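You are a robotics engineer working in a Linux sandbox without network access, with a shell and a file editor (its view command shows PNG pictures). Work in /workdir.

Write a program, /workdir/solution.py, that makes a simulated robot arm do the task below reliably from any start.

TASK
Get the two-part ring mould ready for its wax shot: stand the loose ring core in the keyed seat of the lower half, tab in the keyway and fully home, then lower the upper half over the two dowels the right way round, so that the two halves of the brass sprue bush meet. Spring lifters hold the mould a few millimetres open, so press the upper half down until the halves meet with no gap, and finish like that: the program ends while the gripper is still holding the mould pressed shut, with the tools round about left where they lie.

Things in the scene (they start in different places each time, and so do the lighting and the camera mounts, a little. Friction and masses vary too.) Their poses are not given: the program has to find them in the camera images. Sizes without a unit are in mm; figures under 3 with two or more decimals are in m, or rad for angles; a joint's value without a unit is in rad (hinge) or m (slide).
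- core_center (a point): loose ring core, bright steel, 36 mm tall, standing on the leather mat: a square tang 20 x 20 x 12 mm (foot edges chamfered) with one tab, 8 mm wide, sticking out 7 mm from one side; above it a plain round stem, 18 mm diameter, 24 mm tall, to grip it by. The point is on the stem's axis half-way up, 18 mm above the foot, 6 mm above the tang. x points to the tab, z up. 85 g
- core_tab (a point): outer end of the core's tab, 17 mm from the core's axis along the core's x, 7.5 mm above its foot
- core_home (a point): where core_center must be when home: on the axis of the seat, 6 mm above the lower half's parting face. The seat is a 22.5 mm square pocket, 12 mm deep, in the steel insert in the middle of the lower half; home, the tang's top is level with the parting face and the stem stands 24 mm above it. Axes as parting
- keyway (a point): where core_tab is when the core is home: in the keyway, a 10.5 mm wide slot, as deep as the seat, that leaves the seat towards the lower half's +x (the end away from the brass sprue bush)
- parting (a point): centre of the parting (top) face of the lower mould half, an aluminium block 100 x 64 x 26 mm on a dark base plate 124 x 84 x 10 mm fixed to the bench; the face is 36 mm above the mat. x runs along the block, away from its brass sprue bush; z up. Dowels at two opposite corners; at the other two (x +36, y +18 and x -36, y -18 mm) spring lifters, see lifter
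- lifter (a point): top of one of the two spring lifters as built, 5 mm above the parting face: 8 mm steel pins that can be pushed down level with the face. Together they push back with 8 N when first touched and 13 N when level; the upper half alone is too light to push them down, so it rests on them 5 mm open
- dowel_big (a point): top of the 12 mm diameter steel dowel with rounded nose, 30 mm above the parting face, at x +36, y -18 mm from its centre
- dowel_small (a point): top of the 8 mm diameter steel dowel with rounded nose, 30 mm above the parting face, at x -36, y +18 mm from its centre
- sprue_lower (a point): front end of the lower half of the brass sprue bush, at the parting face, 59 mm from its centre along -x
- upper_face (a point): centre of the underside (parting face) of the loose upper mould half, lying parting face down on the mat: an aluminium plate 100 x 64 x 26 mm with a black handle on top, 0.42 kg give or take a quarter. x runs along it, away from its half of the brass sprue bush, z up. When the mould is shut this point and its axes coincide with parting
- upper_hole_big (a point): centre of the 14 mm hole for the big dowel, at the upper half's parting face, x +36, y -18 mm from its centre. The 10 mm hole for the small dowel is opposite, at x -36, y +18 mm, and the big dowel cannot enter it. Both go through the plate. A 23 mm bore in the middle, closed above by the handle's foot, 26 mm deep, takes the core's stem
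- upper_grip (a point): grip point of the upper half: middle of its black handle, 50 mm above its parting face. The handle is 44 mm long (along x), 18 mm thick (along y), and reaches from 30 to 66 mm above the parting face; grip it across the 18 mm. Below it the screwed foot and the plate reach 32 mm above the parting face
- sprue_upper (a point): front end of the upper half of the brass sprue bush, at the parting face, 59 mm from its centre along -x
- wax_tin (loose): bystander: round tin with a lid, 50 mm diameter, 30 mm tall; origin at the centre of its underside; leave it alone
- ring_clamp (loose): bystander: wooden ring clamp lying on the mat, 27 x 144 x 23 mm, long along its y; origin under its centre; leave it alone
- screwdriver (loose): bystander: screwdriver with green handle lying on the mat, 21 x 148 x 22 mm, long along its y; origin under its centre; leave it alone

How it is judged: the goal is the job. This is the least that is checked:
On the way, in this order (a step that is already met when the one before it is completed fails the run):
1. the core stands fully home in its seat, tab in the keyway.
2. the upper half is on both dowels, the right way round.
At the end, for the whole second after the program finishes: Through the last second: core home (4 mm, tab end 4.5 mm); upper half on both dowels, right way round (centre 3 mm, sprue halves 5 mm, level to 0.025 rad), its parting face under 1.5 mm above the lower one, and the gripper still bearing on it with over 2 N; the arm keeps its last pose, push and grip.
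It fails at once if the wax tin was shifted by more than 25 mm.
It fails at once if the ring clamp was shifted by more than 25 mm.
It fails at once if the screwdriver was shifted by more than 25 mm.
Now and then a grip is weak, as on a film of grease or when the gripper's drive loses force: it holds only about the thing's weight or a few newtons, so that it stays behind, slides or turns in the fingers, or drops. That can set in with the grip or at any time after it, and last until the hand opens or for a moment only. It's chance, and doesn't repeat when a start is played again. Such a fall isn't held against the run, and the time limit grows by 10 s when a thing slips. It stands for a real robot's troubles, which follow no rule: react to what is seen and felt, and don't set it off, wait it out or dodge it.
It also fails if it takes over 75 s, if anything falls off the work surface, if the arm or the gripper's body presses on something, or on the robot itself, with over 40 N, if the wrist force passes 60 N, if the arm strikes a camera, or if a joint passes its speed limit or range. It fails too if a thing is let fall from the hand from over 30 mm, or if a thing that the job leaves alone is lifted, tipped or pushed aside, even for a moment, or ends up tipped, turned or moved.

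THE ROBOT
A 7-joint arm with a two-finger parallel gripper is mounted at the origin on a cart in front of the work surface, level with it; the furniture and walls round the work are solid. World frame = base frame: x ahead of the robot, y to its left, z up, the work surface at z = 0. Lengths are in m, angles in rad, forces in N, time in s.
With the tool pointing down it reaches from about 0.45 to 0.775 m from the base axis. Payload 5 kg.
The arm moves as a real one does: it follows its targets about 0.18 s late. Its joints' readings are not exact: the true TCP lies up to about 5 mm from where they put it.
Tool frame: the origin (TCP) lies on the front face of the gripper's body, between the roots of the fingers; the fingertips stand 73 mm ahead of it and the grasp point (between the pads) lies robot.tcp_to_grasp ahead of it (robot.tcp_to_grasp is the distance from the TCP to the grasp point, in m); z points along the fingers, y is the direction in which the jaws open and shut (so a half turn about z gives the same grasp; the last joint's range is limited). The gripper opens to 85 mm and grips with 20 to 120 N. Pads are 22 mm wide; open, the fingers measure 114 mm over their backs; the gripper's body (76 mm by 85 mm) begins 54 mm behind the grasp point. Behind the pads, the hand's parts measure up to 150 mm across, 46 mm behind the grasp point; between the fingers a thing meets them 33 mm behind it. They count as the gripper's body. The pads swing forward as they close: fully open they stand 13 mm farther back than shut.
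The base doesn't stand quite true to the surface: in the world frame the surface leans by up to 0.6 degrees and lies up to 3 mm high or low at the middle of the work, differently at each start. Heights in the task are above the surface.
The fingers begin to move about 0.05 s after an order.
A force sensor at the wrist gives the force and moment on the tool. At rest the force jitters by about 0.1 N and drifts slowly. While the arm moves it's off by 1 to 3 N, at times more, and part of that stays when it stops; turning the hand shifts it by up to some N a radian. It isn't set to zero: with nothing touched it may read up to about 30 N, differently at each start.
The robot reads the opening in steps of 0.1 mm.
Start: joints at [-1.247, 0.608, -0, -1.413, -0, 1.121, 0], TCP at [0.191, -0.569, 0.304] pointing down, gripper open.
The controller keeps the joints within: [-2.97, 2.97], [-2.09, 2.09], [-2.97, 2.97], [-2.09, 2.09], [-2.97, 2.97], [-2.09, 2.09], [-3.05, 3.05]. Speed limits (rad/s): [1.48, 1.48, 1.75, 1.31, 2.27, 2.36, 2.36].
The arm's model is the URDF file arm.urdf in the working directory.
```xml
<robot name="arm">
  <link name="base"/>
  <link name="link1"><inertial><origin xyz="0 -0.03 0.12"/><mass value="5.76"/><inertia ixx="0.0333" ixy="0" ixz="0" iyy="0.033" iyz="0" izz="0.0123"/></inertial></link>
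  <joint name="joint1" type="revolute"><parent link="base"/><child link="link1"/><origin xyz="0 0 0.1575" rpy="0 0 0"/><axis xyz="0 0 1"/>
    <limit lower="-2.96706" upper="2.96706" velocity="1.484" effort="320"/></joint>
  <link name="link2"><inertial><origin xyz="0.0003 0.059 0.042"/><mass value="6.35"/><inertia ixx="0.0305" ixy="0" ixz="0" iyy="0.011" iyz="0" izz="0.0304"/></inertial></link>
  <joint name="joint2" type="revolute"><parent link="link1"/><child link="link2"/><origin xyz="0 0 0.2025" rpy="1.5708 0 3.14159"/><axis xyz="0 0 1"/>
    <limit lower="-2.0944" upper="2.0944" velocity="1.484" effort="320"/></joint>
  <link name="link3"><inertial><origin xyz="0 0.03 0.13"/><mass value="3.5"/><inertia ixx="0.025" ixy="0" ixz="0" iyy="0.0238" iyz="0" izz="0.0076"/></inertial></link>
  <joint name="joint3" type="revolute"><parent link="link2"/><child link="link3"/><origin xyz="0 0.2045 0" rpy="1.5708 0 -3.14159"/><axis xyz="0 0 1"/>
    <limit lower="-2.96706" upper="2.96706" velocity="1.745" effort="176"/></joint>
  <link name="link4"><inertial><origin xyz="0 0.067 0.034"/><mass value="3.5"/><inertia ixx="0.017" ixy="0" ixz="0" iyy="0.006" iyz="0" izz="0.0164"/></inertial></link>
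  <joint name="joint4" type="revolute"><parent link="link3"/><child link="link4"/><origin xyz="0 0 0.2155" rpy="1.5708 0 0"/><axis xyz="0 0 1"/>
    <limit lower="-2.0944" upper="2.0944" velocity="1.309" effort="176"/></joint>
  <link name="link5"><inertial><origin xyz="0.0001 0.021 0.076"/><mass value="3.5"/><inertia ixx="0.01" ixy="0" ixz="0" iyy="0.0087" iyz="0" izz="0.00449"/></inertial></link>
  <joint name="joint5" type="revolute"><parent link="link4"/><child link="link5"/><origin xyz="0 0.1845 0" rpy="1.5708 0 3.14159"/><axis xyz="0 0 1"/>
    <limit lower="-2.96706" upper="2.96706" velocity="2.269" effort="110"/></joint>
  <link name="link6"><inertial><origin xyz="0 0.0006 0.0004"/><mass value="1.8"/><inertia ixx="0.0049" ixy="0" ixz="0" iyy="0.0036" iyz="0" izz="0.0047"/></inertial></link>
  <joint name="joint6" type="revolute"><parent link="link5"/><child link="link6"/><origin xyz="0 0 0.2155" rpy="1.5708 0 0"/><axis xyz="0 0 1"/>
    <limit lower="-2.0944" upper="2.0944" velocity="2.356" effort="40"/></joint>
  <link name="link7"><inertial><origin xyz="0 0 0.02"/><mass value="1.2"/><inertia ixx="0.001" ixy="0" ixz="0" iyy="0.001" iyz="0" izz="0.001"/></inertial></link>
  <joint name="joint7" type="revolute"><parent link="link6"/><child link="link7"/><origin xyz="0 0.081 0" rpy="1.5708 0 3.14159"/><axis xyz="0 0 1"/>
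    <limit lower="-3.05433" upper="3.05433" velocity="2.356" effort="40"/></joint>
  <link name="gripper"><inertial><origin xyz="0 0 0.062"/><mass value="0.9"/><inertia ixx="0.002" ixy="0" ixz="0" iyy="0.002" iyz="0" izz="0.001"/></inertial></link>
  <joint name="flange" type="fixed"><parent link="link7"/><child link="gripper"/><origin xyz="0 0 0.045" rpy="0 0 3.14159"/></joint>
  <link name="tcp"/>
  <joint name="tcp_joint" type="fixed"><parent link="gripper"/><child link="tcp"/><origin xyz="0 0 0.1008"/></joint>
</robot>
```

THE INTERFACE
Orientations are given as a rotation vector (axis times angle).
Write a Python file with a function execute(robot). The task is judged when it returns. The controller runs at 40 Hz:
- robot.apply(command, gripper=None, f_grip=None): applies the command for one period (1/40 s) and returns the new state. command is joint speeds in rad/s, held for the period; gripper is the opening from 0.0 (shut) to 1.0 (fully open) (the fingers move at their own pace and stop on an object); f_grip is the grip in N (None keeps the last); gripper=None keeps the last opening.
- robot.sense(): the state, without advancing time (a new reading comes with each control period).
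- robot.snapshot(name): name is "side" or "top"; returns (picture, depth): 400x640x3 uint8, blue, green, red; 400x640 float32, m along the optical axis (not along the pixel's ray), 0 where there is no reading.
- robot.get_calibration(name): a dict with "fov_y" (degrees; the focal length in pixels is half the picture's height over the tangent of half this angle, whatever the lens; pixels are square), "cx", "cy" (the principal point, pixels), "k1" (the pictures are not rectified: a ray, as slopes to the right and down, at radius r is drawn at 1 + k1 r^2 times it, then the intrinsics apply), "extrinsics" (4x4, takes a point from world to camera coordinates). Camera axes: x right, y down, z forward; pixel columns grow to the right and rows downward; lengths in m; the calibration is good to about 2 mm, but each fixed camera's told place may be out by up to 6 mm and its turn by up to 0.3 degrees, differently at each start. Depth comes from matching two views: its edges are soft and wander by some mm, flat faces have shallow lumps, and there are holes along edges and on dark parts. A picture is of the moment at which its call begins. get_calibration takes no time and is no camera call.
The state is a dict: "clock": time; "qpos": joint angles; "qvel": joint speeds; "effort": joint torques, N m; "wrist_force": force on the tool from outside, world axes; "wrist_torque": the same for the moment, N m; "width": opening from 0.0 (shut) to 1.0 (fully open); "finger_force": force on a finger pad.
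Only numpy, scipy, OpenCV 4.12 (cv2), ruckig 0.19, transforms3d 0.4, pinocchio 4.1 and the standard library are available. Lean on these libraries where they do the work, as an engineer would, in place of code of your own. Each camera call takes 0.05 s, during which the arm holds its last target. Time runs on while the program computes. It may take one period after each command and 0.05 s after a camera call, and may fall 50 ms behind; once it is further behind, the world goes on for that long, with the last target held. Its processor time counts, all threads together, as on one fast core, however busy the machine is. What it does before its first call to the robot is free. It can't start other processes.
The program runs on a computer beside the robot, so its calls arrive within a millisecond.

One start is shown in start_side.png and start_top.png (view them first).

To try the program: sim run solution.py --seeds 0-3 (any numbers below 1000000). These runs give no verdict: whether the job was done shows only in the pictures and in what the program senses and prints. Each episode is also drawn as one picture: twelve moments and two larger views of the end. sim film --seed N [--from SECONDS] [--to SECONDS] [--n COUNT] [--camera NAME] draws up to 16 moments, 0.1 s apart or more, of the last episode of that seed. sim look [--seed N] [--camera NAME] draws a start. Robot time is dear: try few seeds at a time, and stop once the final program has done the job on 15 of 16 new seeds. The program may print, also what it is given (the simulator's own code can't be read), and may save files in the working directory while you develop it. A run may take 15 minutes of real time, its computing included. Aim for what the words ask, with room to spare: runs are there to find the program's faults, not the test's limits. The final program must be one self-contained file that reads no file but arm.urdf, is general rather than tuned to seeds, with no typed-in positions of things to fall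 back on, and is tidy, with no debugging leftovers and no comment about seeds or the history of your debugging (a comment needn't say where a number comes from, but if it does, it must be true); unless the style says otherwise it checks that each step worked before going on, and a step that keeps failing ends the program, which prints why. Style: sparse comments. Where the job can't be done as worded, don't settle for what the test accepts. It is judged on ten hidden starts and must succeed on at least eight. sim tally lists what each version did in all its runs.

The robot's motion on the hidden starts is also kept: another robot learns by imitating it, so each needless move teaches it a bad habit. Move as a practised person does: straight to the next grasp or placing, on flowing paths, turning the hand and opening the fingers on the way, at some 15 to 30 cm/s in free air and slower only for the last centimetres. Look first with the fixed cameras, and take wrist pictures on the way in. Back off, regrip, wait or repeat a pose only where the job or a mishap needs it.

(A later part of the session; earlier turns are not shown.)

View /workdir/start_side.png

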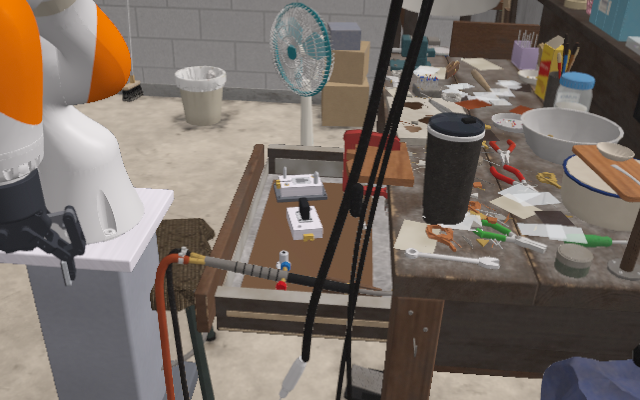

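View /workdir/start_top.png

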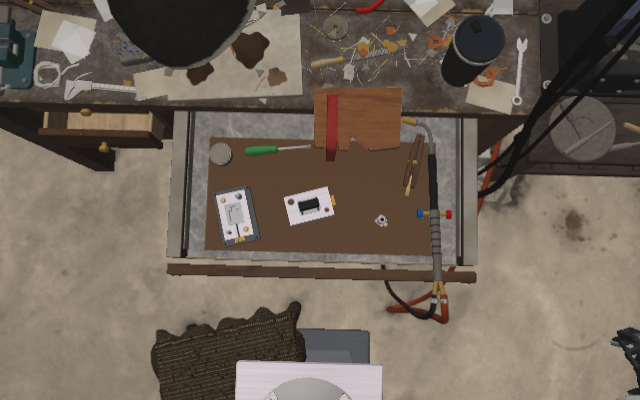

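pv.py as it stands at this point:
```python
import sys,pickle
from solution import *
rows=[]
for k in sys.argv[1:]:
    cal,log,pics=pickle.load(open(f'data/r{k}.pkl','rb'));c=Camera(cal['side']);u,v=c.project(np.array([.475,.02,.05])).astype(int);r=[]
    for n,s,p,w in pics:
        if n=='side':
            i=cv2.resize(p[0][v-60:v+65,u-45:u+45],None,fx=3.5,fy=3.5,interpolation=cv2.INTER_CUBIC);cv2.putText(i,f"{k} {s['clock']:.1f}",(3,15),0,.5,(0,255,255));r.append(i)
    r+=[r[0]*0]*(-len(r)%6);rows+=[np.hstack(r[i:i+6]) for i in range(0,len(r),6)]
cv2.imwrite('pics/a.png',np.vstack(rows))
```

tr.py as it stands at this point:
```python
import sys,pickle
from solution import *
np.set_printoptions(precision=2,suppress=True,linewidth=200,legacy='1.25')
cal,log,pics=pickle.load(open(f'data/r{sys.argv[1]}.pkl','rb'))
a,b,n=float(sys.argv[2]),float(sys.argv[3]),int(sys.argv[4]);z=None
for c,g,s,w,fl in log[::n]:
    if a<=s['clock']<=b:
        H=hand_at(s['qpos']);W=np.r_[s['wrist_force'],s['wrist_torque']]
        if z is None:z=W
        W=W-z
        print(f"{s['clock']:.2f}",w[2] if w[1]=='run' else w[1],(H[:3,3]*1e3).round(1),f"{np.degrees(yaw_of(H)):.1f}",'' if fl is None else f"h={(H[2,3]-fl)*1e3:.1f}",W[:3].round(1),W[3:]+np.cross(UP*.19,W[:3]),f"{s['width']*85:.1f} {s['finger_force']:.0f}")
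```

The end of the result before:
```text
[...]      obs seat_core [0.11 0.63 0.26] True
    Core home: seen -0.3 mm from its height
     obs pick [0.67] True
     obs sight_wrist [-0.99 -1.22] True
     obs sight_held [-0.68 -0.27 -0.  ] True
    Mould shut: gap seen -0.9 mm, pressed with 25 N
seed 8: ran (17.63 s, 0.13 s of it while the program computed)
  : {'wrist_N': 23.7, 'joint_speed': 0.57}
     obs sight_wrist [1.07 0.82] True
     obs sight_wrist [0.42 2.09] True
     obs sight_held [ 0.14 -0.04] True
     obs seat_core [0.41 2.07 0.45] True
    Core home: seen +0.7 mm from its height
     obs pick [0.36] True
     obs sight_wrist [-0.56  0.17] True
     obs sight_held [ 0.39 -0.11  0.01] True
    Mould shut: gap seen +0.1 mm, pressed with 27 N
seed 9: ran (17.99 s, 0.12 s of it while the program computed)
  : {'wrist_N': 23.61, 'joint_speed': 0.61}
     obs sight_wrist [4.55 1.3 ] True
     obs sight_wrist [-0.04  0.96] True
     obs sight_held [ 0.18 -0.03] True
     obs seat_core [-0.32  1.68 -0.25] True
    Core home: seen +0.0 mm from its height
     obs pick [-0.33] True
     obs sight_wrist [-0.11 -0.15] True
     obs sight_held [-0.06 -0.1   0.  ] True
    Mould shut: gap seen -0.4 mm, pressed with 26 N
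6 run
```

```bash
cd /workdir; python3 pv.py 6 8 9; python3 tr.py 8 5.8 9.3 3; echo;  python3 tr.py 9 6.4 18 5; python3 calib.py 1; tail -3 out.txt; sim tally | tail -4
```

View /workdir/pics/a.png

```text
5.83 carry [468.8 174.4  89.8] 94.5  [0. 0. 0.] [0. 0. 0.] 16.3 39
5.91 carry [468.7 176.2  81.4] 95.1  [-0.6 -1.7 -0.9] [ 0.24 -0.12 -0.01] 16.3 39
5.98 carry [468.6 176.2  71.8] 95.1  [ 0.2 -2.7 -2.7] [0.4  0.04 0.01] 16.3 39
6.06 carry [468.4 176.   64. ] 95.1  [-0.7 -2.9 -3.3] [ 0.42 -0.12 -0.02] 16.3 39
6.18 insert [468.3 175.8  58.8] 95.1  [-0.3 -2.2 -2.4] [ 0.29 -0.06  0.  ] 16.3 39
6.31 lower_in [468.3 175.8  58.8] 95.0 h=19.2 [-0.2 -2.2 -1.6] [ 0.28 -0.04 -0.01] 16.3 39
6.38 lower_in [468.5 175.6  58.7] 95.0 h=19.2 [-0.3 -1.9 -1.1] [ 0.25 -0.05 -0.  ] 16.3 39
6.46 lower_in [468.7 175.3  57.8] 95.0 h=18.2 [-0.1 -2.2 -1.3] [ 0.29 -0.02 -0.  ] 16.3 39
6.53 lower_in [468.7 175.2  56.1] 95.0 h=16.6 [-0.6 -2.5 -1.6] [ 0.35 -0.13 -0.01] 16.3 39
6.61 lower_in [468.7 175.2  54.5] 95.0 h=14.9 [-0.2 -2.2 -1.7] [ 0.29 -0.05  0.  ] 16.3 39
6.68 lower_in [468.6 175.2  53.3] 95.0 h=13.8 [-0.4 -2.2 -2. ] [ 0.28 -0.1  -0.01] 16.3 39
6.76 lower_in [468.7 175.2  52.6] 95.0 h=13.1 [-0.2 -2.  -1.5] [ 0.26 -0.05  0.  ] 16.3 39
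6.83 lower_in [468.7 175.2  52. ] 95.0 h=12.5 [-0.4 -2.2 -1.7] [ 0.29 -0.09 -0.01] 16.3 39
6.91 lower_in [468.7 175.2  51.4] 95.0 h=11.9 [-0.3 -2.3 -1.6] [ 0.33 -0.06 -0.  ] 16.3 39
6.98 lower_in [468.7 175.2  50.8] 95.0 h=11.3 [-0.3 -2.3 -1.7] [ 0.32 -0.06 -0.01] 16.3 39
7.06 lower_in [468.7 175.2  50.2] 95.0 h=10.7 [-0.3 -2.2 -1.9] [ 0.3  -0.08 -0.02] 16.3 39
7.13 lower_in [468.7 175.3  49.7] 95.0 h=10.1 [-0.6 -1.  -0.5] [ 0.28 -0.08 -0.  ] 16.3 39
7.21 lower_in [468.7 175.4  49.1] 95.0 h=9.6 [-0.8  0.5  1.6] [ 0.4  -0.13  0.  ] 16.3 39
7.28 lower_in [468.8 175.6  48.7] 95.0 h=9.1 [-0.1  1.8  3.1] [ 0.4  -0.06  0.03] 16.3 40
7.36 lower_in [468.8 175.8  48.5] 95.0 h=9.0 [-0.1  1.1  3. ] [ 0.39 -0.13  0.  ] 16.3 40
7.43 lower_in [468.9 176.   48.4] 95.0 h=8.9 [0.1 0.2 2.1] [ 0.4  -0.15  0.03] 16.3 39
7.51 lower_in [468.9 176.1  48.3] 95.0 h=8.8 [ 0.6 -0.1  0.8] [ 0.37 -0.12  0.03] 16.3 39
7.58 lower_in [468.9 176.2  47.9] 95.0 h=8.4 [ 1.   0.2 -0.8] [ 0.4  -0.12  0.03] 16.3 39
7.66 lower_in [469.  176.4  47.2] 95.0 h=7.6 [ 0.7  0.7 -0.7] [ 0.33 -0.15  0.03] 16.3 39
7.73 lower_in [469.  176.5  46. ] 95.0 h=6.5 [-0.   1.2  1. ] [ 0.4  -0.14  0.06] 16.3 39
7.81 lower_in [469.  176.8  44.7] 95.0 h=5.1 [ 0.2  1.6 -0.7] [ 0.42 -0.07  0.05] 16.3 39
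7.88 lower_in [469.1 177.   43.3] 95.0 h=3.7 [ 0.1  0.8 -1. ] [ 0.4  -0.08  0.07] 16.3 39
7.96 lower_in [469.1 177.1  42. ] 95.0 h=2.4 [-0.1 -0.  -1.3] [ 0.36 -0.14  0.04] 16.3 39
8.03 lower_in [469.1 177.2  41.1] 95.0 h=1.6 [ 0.1 -0.6 -1.3] [ 0.34 -0.12  0.02] 16.3 39
8.11 lower_in [469.1 177.3  40.6] 95.0 h=1.1 [-0.1 -1.  -1.1] [ 0.32 -0.11  0.02] 16.3 39
8.18 lower_in [469.1 177.3  40.2] 95.0 h=0.7 [-0.3 -1.4 -1.3] [ 0.36 -0.15 -0.01] 16.3 39
8.26 seat_core [469.1 177.3  39.9] 95.0  [-1.9 -2.1 11.2] [0.33 0.03 0.02] 16.3 40
8.33 seat_core [469.1 177.3  39.7] 95.0  [-0.3 -2.3 -0.5] [ 0.31 -0.05 -0.02] 22.3 0
8.46 pick [469.  177.2  39.6] 95.0  [-0.3 -2.2 -0.7] [ 0.3  -0.09  0.01] 28.0 0
8.53 pick [469.  177.2  39.7] 95.0  [-0.5 -2.2 -1.1] [ 0.3  -0.09  0.  ] 28.0 0
8.61 pick [468.9 177.2  41. ] 95.0  [-0.3 -2.  -1.8] [ 0.26 -0.06  0.01] 28.0 0
8.68 pick [468.9 177.2  45.8] 95.0  [ 0.  -1.8 -2.5] [ 0.21 -0.01  0.01] 28.0 0
8.76 pick [469.  177.2  54.5] 95.0  [-0.6 -1.3 -1.5] [ 0.14 -0.16  0.  ] 28.0 0
8.83 pick [469.2 177.2  64.8] 95.0  [-0.8 -1.8 -1.5] [ 0.23 -0.14  0.  ] 28.0 0
8.91 pick [469.4 176.7  73.8] 94.5  [ 0.3 -1.4  0.6] [0.18 0.06 0.01] 30.5 0
8.98 pick [469.7 174.4  78.8] 92.9  [ 0.2 -0.9  0.6] [0.12 0.03 0.02] 40.9 0
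9.06 pick [470.2 169.4  80.2] 89.4  [-0.1 -1.  -0. ] [ 0.15 -0.01  0.01] 42.0 0
9.13 pick [471.  161.9  80.3] 84.1  [ 0.1 -2.6 -0.5] [ 0.4   0.02 -0.01] 42.0 0
9.21 pick [472.2 152.6  80.2] 77.7  [-0.7 -1.8 -1.9] [ 0.24 -0.14 -0.02] 42.0 0
9.28 pick [473.4 142.7  80.1] 70.8  [-0.4 -1.1 -0.3] [ 0.12 -0.06  0.01] 42.0 0

6.47 carry [483.4  16.6  69.4] 93.0  [0. 0. 0.] [0. 0. 0.] 16.3 39
6.64 insert [483.3  18.   59.9] 94.7  [-0.3 -0.4  0.6] [ 0.06 -0.05 -0.02] 16.3 39
6.82 lower_in [483.6  17.8  60. ] 94.5 h=19.2 [-0.3 -0.5  1.7] [ 0.05 -0.05 -0.03] 16.3 39
6.94 lower_in [483.8  17.8  58.1] 94.5 h=17.3 [-0.2 -1.2  1.4] [ 0.2  -0.04 -0.03] 16.3 39
7.07 lower_in [483.8  17.8  55.3] 94.5 h=14.6 [-0.2 -0.5  0.9] [ 0.07 -0.02 -0.03] 16.3 39
7.19 lower_in [483.8  17.8  53.8] 94.5 h=13.1 [-0.  -1.   1.1] [ 0.17  0.   -0.03] 16.3 39
7.32 lower_in [483.8  17.8  52.9] 94.5 h=12.1 [-0.2 -0.7  1.1] [ 0.13 -0.04 -0.02] 16.3 39
7.44 lower_in [483.8  17.8  51.9] 94.5 h=11.2 [-0.4 -0.8  1.1] [ 0.11 -0.06 -0.02] 16.3 39
7.57 lower_in [483.8  17.8  50.9] 94.5 h=10.2 [-0.3 -0.7  1.4] [ 0.11 -0.04 -0.02] 16.3 39
7.69 lower_in [483.8  17.9  49.9] 94.5 h=9.2 [-1.   2.5  5.2] [ 0.26 -0.02 -0.01] 16.3 39
7.82 lower_in [483.8  18.3  49.5] 94.5 h=8.8 [-0.9  2.9  5.2] [ 0.19 -0.02 -0.02] 16.3 39
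7.94 lower_in [483.7  18.6  49.3] 94.5 h=8.6 [-0.5  1.2  3.4] [ 0.17 -0.05 -0.02] 16.3 39
8.07 lower_in [483.6  18.8  48.6] 94.5 h=7.9 [-0.5  2.3  1.7] [ 0.21  0.02 -0.01] 16.3 39
8.19 lower_in [483.6  19.   47.7] 94.5 h=6.9 [-0.6  1.   1.8] [ 0.23 -0.02 -0.01] 16.3 39
8.32 lower_in [483.5  19.2  45.6] 94.5 h=4.9 [-0.7  1.   1.8] [ 0.2  -0.06  0.  ] 16.3 39
8.44 lower_in [483.5  19.3  43.3] 94.5 h=2.6 [-0.5  0.8  1.1] [ 0.23 -0.04  0.02] 16.3 39
8.57 lower_in [483.5  19.4  42. ] 94.5 h=1.3 [-0.4  0.4  1.3] [ 0.17 -0.08  0.01] 16.3 39
8.69 lower_in [483.5  19.4  41.3] 94.5 h=0.6 [-0.3  0.4  1.4] [ 0.13 -0.03 -0.  ] 16.3 39
8.82 lower_in [483.5  19.4  40.7] 94.5 h=-0.0 [-0.3  0.1  1.5] [ 0.11 -0.03 -0.01] 16.3 39
8.94 seat_core [483.6  19.5  40.3] 94.5  [-0.1 -0.5  1.6] [ 0.05 -0.01 -0.03] 18.8 0
9.12 pick [483.5  19.4  40.1] 94.5  [-0.2 -0.7  2. ] [ 0.11 -0.03 -0.02] 28.0 0
9.24 pick [483.4  19.4  41.5] 94.5  [-0.1 -0.8  0.7] [ 0.11 -0.01 -0.02] 28.0 0
9.37 pick [483.4  19.4  51.8] 94.5  [ 0.1 -0.4  0.5] [ 0.06 -0.   -0.02] 28.0 0
9.49 pick [483.7  19.6  68.4] 94.5  [-0.6 -1.5  2.4] [ 0.23 -0.12 -0.02] 28.0 0
9.62 pick [484.2  25.6  78.8] 94.5  [-1.1 -2.6  3.6] [ 0.36 -0.2  -0.02] 40.9 0
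9.74 pick [485.3  45.7  80.3] 94.7  [-0.  -2.4  2.8] [ 0.34  0.02 -0.01] 42.0 0
9.87 pick [487.2  77.3  80.1] 95.0  [-0.  -2.   3.3] [ 0.34 -0.   -0.03] 42.0 0
9.99 pick [489.  111.   80.1] 95.3  [-0.1 -0.2  1.7] [ 0.05  0.   -0.  ] 42.0 0
10.12 pick [490.2 139.2  80. ] 95.6  [-0.5  0.9  1.9] [-0.1  -0.1  -0.04] 42.0 0
10.24 pick [490.6 153.2  78.6] 95.7  [0.  0.8 3.1] [-0.1   0.03 -0.04] 42.0 0
10.37 pick [490.6 155.5  69. ] 95.7  [ 0.  -0.4  2.5] [ 0.06  0.02 -0.06] 42.0 0
10.49 pick [490.4 155.2  55.5] 95.7  [-0.6 -0.7  1.3] [ 0.13 -0.1  -0.02] 42.0 0
10.62 pick [490.3 155.1  45.9] 95.7  [-0.1 -0.8  1.3] [ 0.11 -0.01 -0.02] 42.0 0
10.74 touch_down [490.3 155.   38.3] 95.7  [ 0.1 -0.8  1.5] [ 0.15  0.02 -0.03] 36.1 0
10.87 touch_down [490.2 155.   33.7] 95.7  [ 0.  -1.   1.9] [ 0.16  0.03 -0.02] 26.0 0
10.99 touch_down [490.3 155.   32.7] 95.7  [-0.1 -0.6  2.1] [ 0.08 -0.   -0.01] 26.0 0
11.12 touch_down [490.3 155.   31.9] 95.7  [-0.4 -0.7  2.2] [ 0.12 -0.06 -0.04] 26.0 0
11.24 pick [490.4 155.   31.2] 95.7  [-3.9 -2.1 21.6] [ 0.1   0.08 -0.04] 26.0 10
11.37 pick [490.2 155.   31.6] 95.7  [-4.5 -1.3  6.2] [ 0.12  0.09 -0.02] 23.6 2
11.49 pick [490.5 155.   32. ] 95.7  [ 0.6 -0.6  6.9] [ 0.1   0.13 -0.03] 17.0 80
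11.62 carry [490.5 155.   32. ] 95.7  [ 0.8 -0.5  5.2] [ 0.1   0.11 -0.03] 17.0 80
11.74 carry [490.  154.9  34.3] 95.7  [-0.4 -0.8 -5.7] [ 0.14 -0.05 -0.04] 17.0 79
11.87 carry [490.  154.9  48.2] 95.7  [-0.7 -1.1 -4.3] [ 0.18 -0.1  -0.04] 17.0 79
11.99 carry [490.5 155.   73.6] 95.7  [ 0.2 -0.8 -2. ] [ 0.14  0.04 -0.03] 17.0 79
12.12 carry [490.7 154.8  98.4] 95.5  [-0.4  1.  -2.2] [-0.15 -0.07 -0.03] 17.0 79
12.24 carry [490.4 150.3 110.8] 92.6  [-0.   0.2 -1.6] [ 0.09  0.02 -0.02] 17.0 79
12.37 carry [489.6 137.6 112.5] 84.8  [-0.1  1.2 -2.9] [-0.18  0.02 -0.01] 17.0 79
12.49 carry [488.7 119.7 112.3] 73.8  [-0.3 -0.3 -3.5] [ 0.03 -0.04  0.  ] 17.0 79
12.62 carry [487.8 101.  112.2] 62.3  [ 0.2  0.6 -4.2] [-0.19  0.05  0.  ] 17.0 79
12.74 carry [486.9  82.5 112.2] 50.8  [ 0.5 -1.1 -3.9] [0.14 0.08 0.01] 17.0 79
12.87 carry [486.   64.1 112.2] 39.3  [-0.3 -0.6 -2.8] [ 0.03 -0.04  0.04] 17.0 79
12.99 carry [485.1  45.7 112.2] 27.9  [ 0.2 -1.  -2.3] [0.08 0.03 0.03] 17.0 79
13.12 carry [484.3  29.4 112.2] 17.8  [-0.6 -2.2 -2.8] [ 0.19 -0.1   0.02] 17.0 79
13.29 insert [483.6  18.8 109. ] 11.3  [ 0.2 -1.3 -3.1] [0.08 0.03 0.04] 17.0 79
13.47 lower_in [483.5  18.2 107.5] 10.8 h=38.4 [ 0.  -0.4 -3.1] [-0.01 -0.    0.04] 17.0 79
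13.59 lower_in [483.5  18.5 106.8] 10.9 h=37.7 [-0.  -0.5 -2.9] [-0.    0.02  0.05] 17.0 79
13.72 lower_in [483.5  18.6 104.1] 10.9 h=35.0 [ 0.4 -0.8 -2.9] [0.04 0.06 0.04] 17.0 79
13.84 lower_in [483.5  18.6 101.3] 10.9 h=32.1 [ 0.1 -0.7 -3.4] [0.02 0.04 0.04] 17.0 79
13.97 lower_in [483.5  18.6  99.4] 10.9 h=30.3 [ 0.3 -0.8 -3. ] [0.05 0.06 0.04] 17.0 79
14.09 lower_in [483.5  18.6  98. ] 10.9 h=28.8 [ 0.  -0.6 -3.1] [-0.01  0.    0.05] 17.0 79
14.22 lower_in [483.5  18.6  96.5] 10.9 h=27.3 [ 0.2 -0.7 -3.1] [0.   0.05 0.05] 17.0 79
14.34 lower_in [483.5  18.6  95. ] 10.9 h=25.8 [ 0.6 -0.6 -3.3] [-0.01  0.09  0.04] 17.0 79
14.47 lower_in [483.5  18.6  93.4] 10.9 h=24.3 [ 0.1 -0.7 -3.1] [0.02 0.04 0.04] 17.0 79
14.59 lower_in [483.5  18.6  90.9] 10.9 h=21.8 [ 0.3 -0.9 -2.8] [0.06 0.06 0.04] 17.0 79
14.72 lower_in [483.5  18.6  87.9] 10.9 h=18.8 [ 0.1 -0.8 -2.9] [0.05 0.03 0.05] 17.0 79
14.84 lower_in [483.5  18.6  84.9] 10.9 h=15.8 [-0.1 -0.8 -2.9] [ 0.04 -0.02  0.05] 17.0 79
14.97 lower_in [483.5  18.6  81.9] 10.9 h=12.8 [ 0.4 -0.5 -3.1] [-0.    0.08  0.03] 17.0 79
15.09 lower_in [483.5  18.6  78.9] 10.9 h=9.8 [ 0.2 -0.3 -3.4] [-0.06  0.05  0.06] 17.0 79
15.22 lower_in [483.5  18.6  76.1] 10.9 h=7.0 [ 0.2 -0.8 -3. ] [0.05 0.04 0.05] 17.0 79
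15.34 lower_in [483.5  18.6  74.2] 10.9 h=5.0 [ 0.  -0.7 -3.5] [0.04 0.   0.04] 17.0 79
15.47 press [483.5  18.6  72.7] 10.9  [-1.5 -0.9  5.2] [0.04 0.11 0.03] 17.0 80
15.59 press [483.5  18.6  71.6] 10.9  [-1.9 -0.7  6.6] [-0.03  0.15  0.05] 17.0 80
15.72 press [483.5  18.6  70.4] 10.9  [-2.1 -0.9  7.6] [0.03 0.13 0.02] 17.0 81
15.84 press [483.5  18.6  69.7] 10.9  [-2.1 -0.9  8.2] [0.03 0.16 0.03] 17.0 81
15.97 press [483.5  18.6  69.4] 10.9  [-2.3 -0.8  8.7] [0.01 0.19 0.04] 17.0 81
16.09 press [483.5  18.6  69. ] 10.9  [-2.3 -0.7  9.2] [-0.01  0.17  0.04] 17.0 81
16.22 press [483.6  18.6  68.6] 10.9  [-2.  -0.4 12.1] [-0.04  0.23  0.05] 17.0 81
16.34 press [483.6  18.7  68.4] 10.9  [-3.7  0.6 21.9] [-0.24  0.48  0.03] 17.0 83
16.47 press [483.6  18.7  68.4] 10.9  [-4.9 -0.8 25.2] [0.02 0.26 0.02] 17.0 84
[ 32.79 -29.02  10.73  -0.    -0.    -0.     1.82   0.     0.08] [0.99 1.93 0.33 0.   0.   0.   0.24 1.5  0.14] 0.6199731494590234
0 cap[2.98 0.88] cap[0.13 1.89] home[0.22 0.91 0.63] foot[0.55] cap[-0.45  0.17]
1 cap[ 5.52 -2.01] cap[-0.43  0.19] home[-0.2   0.62  0.52] foot[-0.3] cap[-1.   -0.67]
2 cap[3.01 2.31] cap[0.52 2.3 ] home[ 0.12 -0.62  0.55] foot[-1.] cap[-0.68  0.04]
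3 cap[0.8  0.83] cap[-0.71  0.42] home[ 0.01 -0.38  0.42] foot[-1.22] cap[-0.77 -0.71]
4 cap[ 4.87 -2.89] cap[-0.73  1.74] home[-0.27 -0.37  0.84] foot[-0.22] cap[-0.79  0.25]
5 cap[ 2.52 -0.9 ] cap[-0.33  0.47] home[0.   0.09 0.3 ] foot[-0.74] cap[-0.55 -0.76]
6 cap[1.74 1.91] cap[1.88 0.92] home[0.39 0.13 1.01] foot[0.79] cap[-0.39  0.01]
7 cap[ 3.03 -3.27] cap[-0.59 -0.38] home[ 0.45 -0.49 -0.22] foot[0.86] cap[-0.89 -1.08]
8 cap[1.1  0.52] cap[0.27 1.93] home[0.41 1.46 0.11] foot[0.34] cap[-0.71 -0.23]
9 cap[4.59 1.  ] cap[-0.22  0.82] home[-0.24 -0.13 -0.41] foot[-0.44] cap[-0.21 -0.38]
[ 32.79 -29.02  10.73  -0.    -0.    -0.     1.82   0.     0.08] [0.99 1.93 0.33 0.   0.   0.   0.24 1.5  0.14] 0.6199731494590234
seed 8 drawn, picture: /workdir/pics/film_31_8.png
seed 9 drawn, picture: /workdir/pics/film_31_9.png
6 run
version 4, dev.py: 4 runs, on seeds 0-3; peak wrist force 61 N, highest fall 0 mm, largest shift of a thing to be left alone 0 mm
version 5, dev.py: 6 runs, on seeds 0-5; peak wrist force 62 N, highest fall 0 mm, largest shift of a thing to be left alone 0 mm
version 6, dev.py: 6 runs, on seeds 4-9; peak wrist force 26 N, highest fall 0 mm, largest shift of a thing to be left alone 0 mm
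The program as it stands hasn't run.
```

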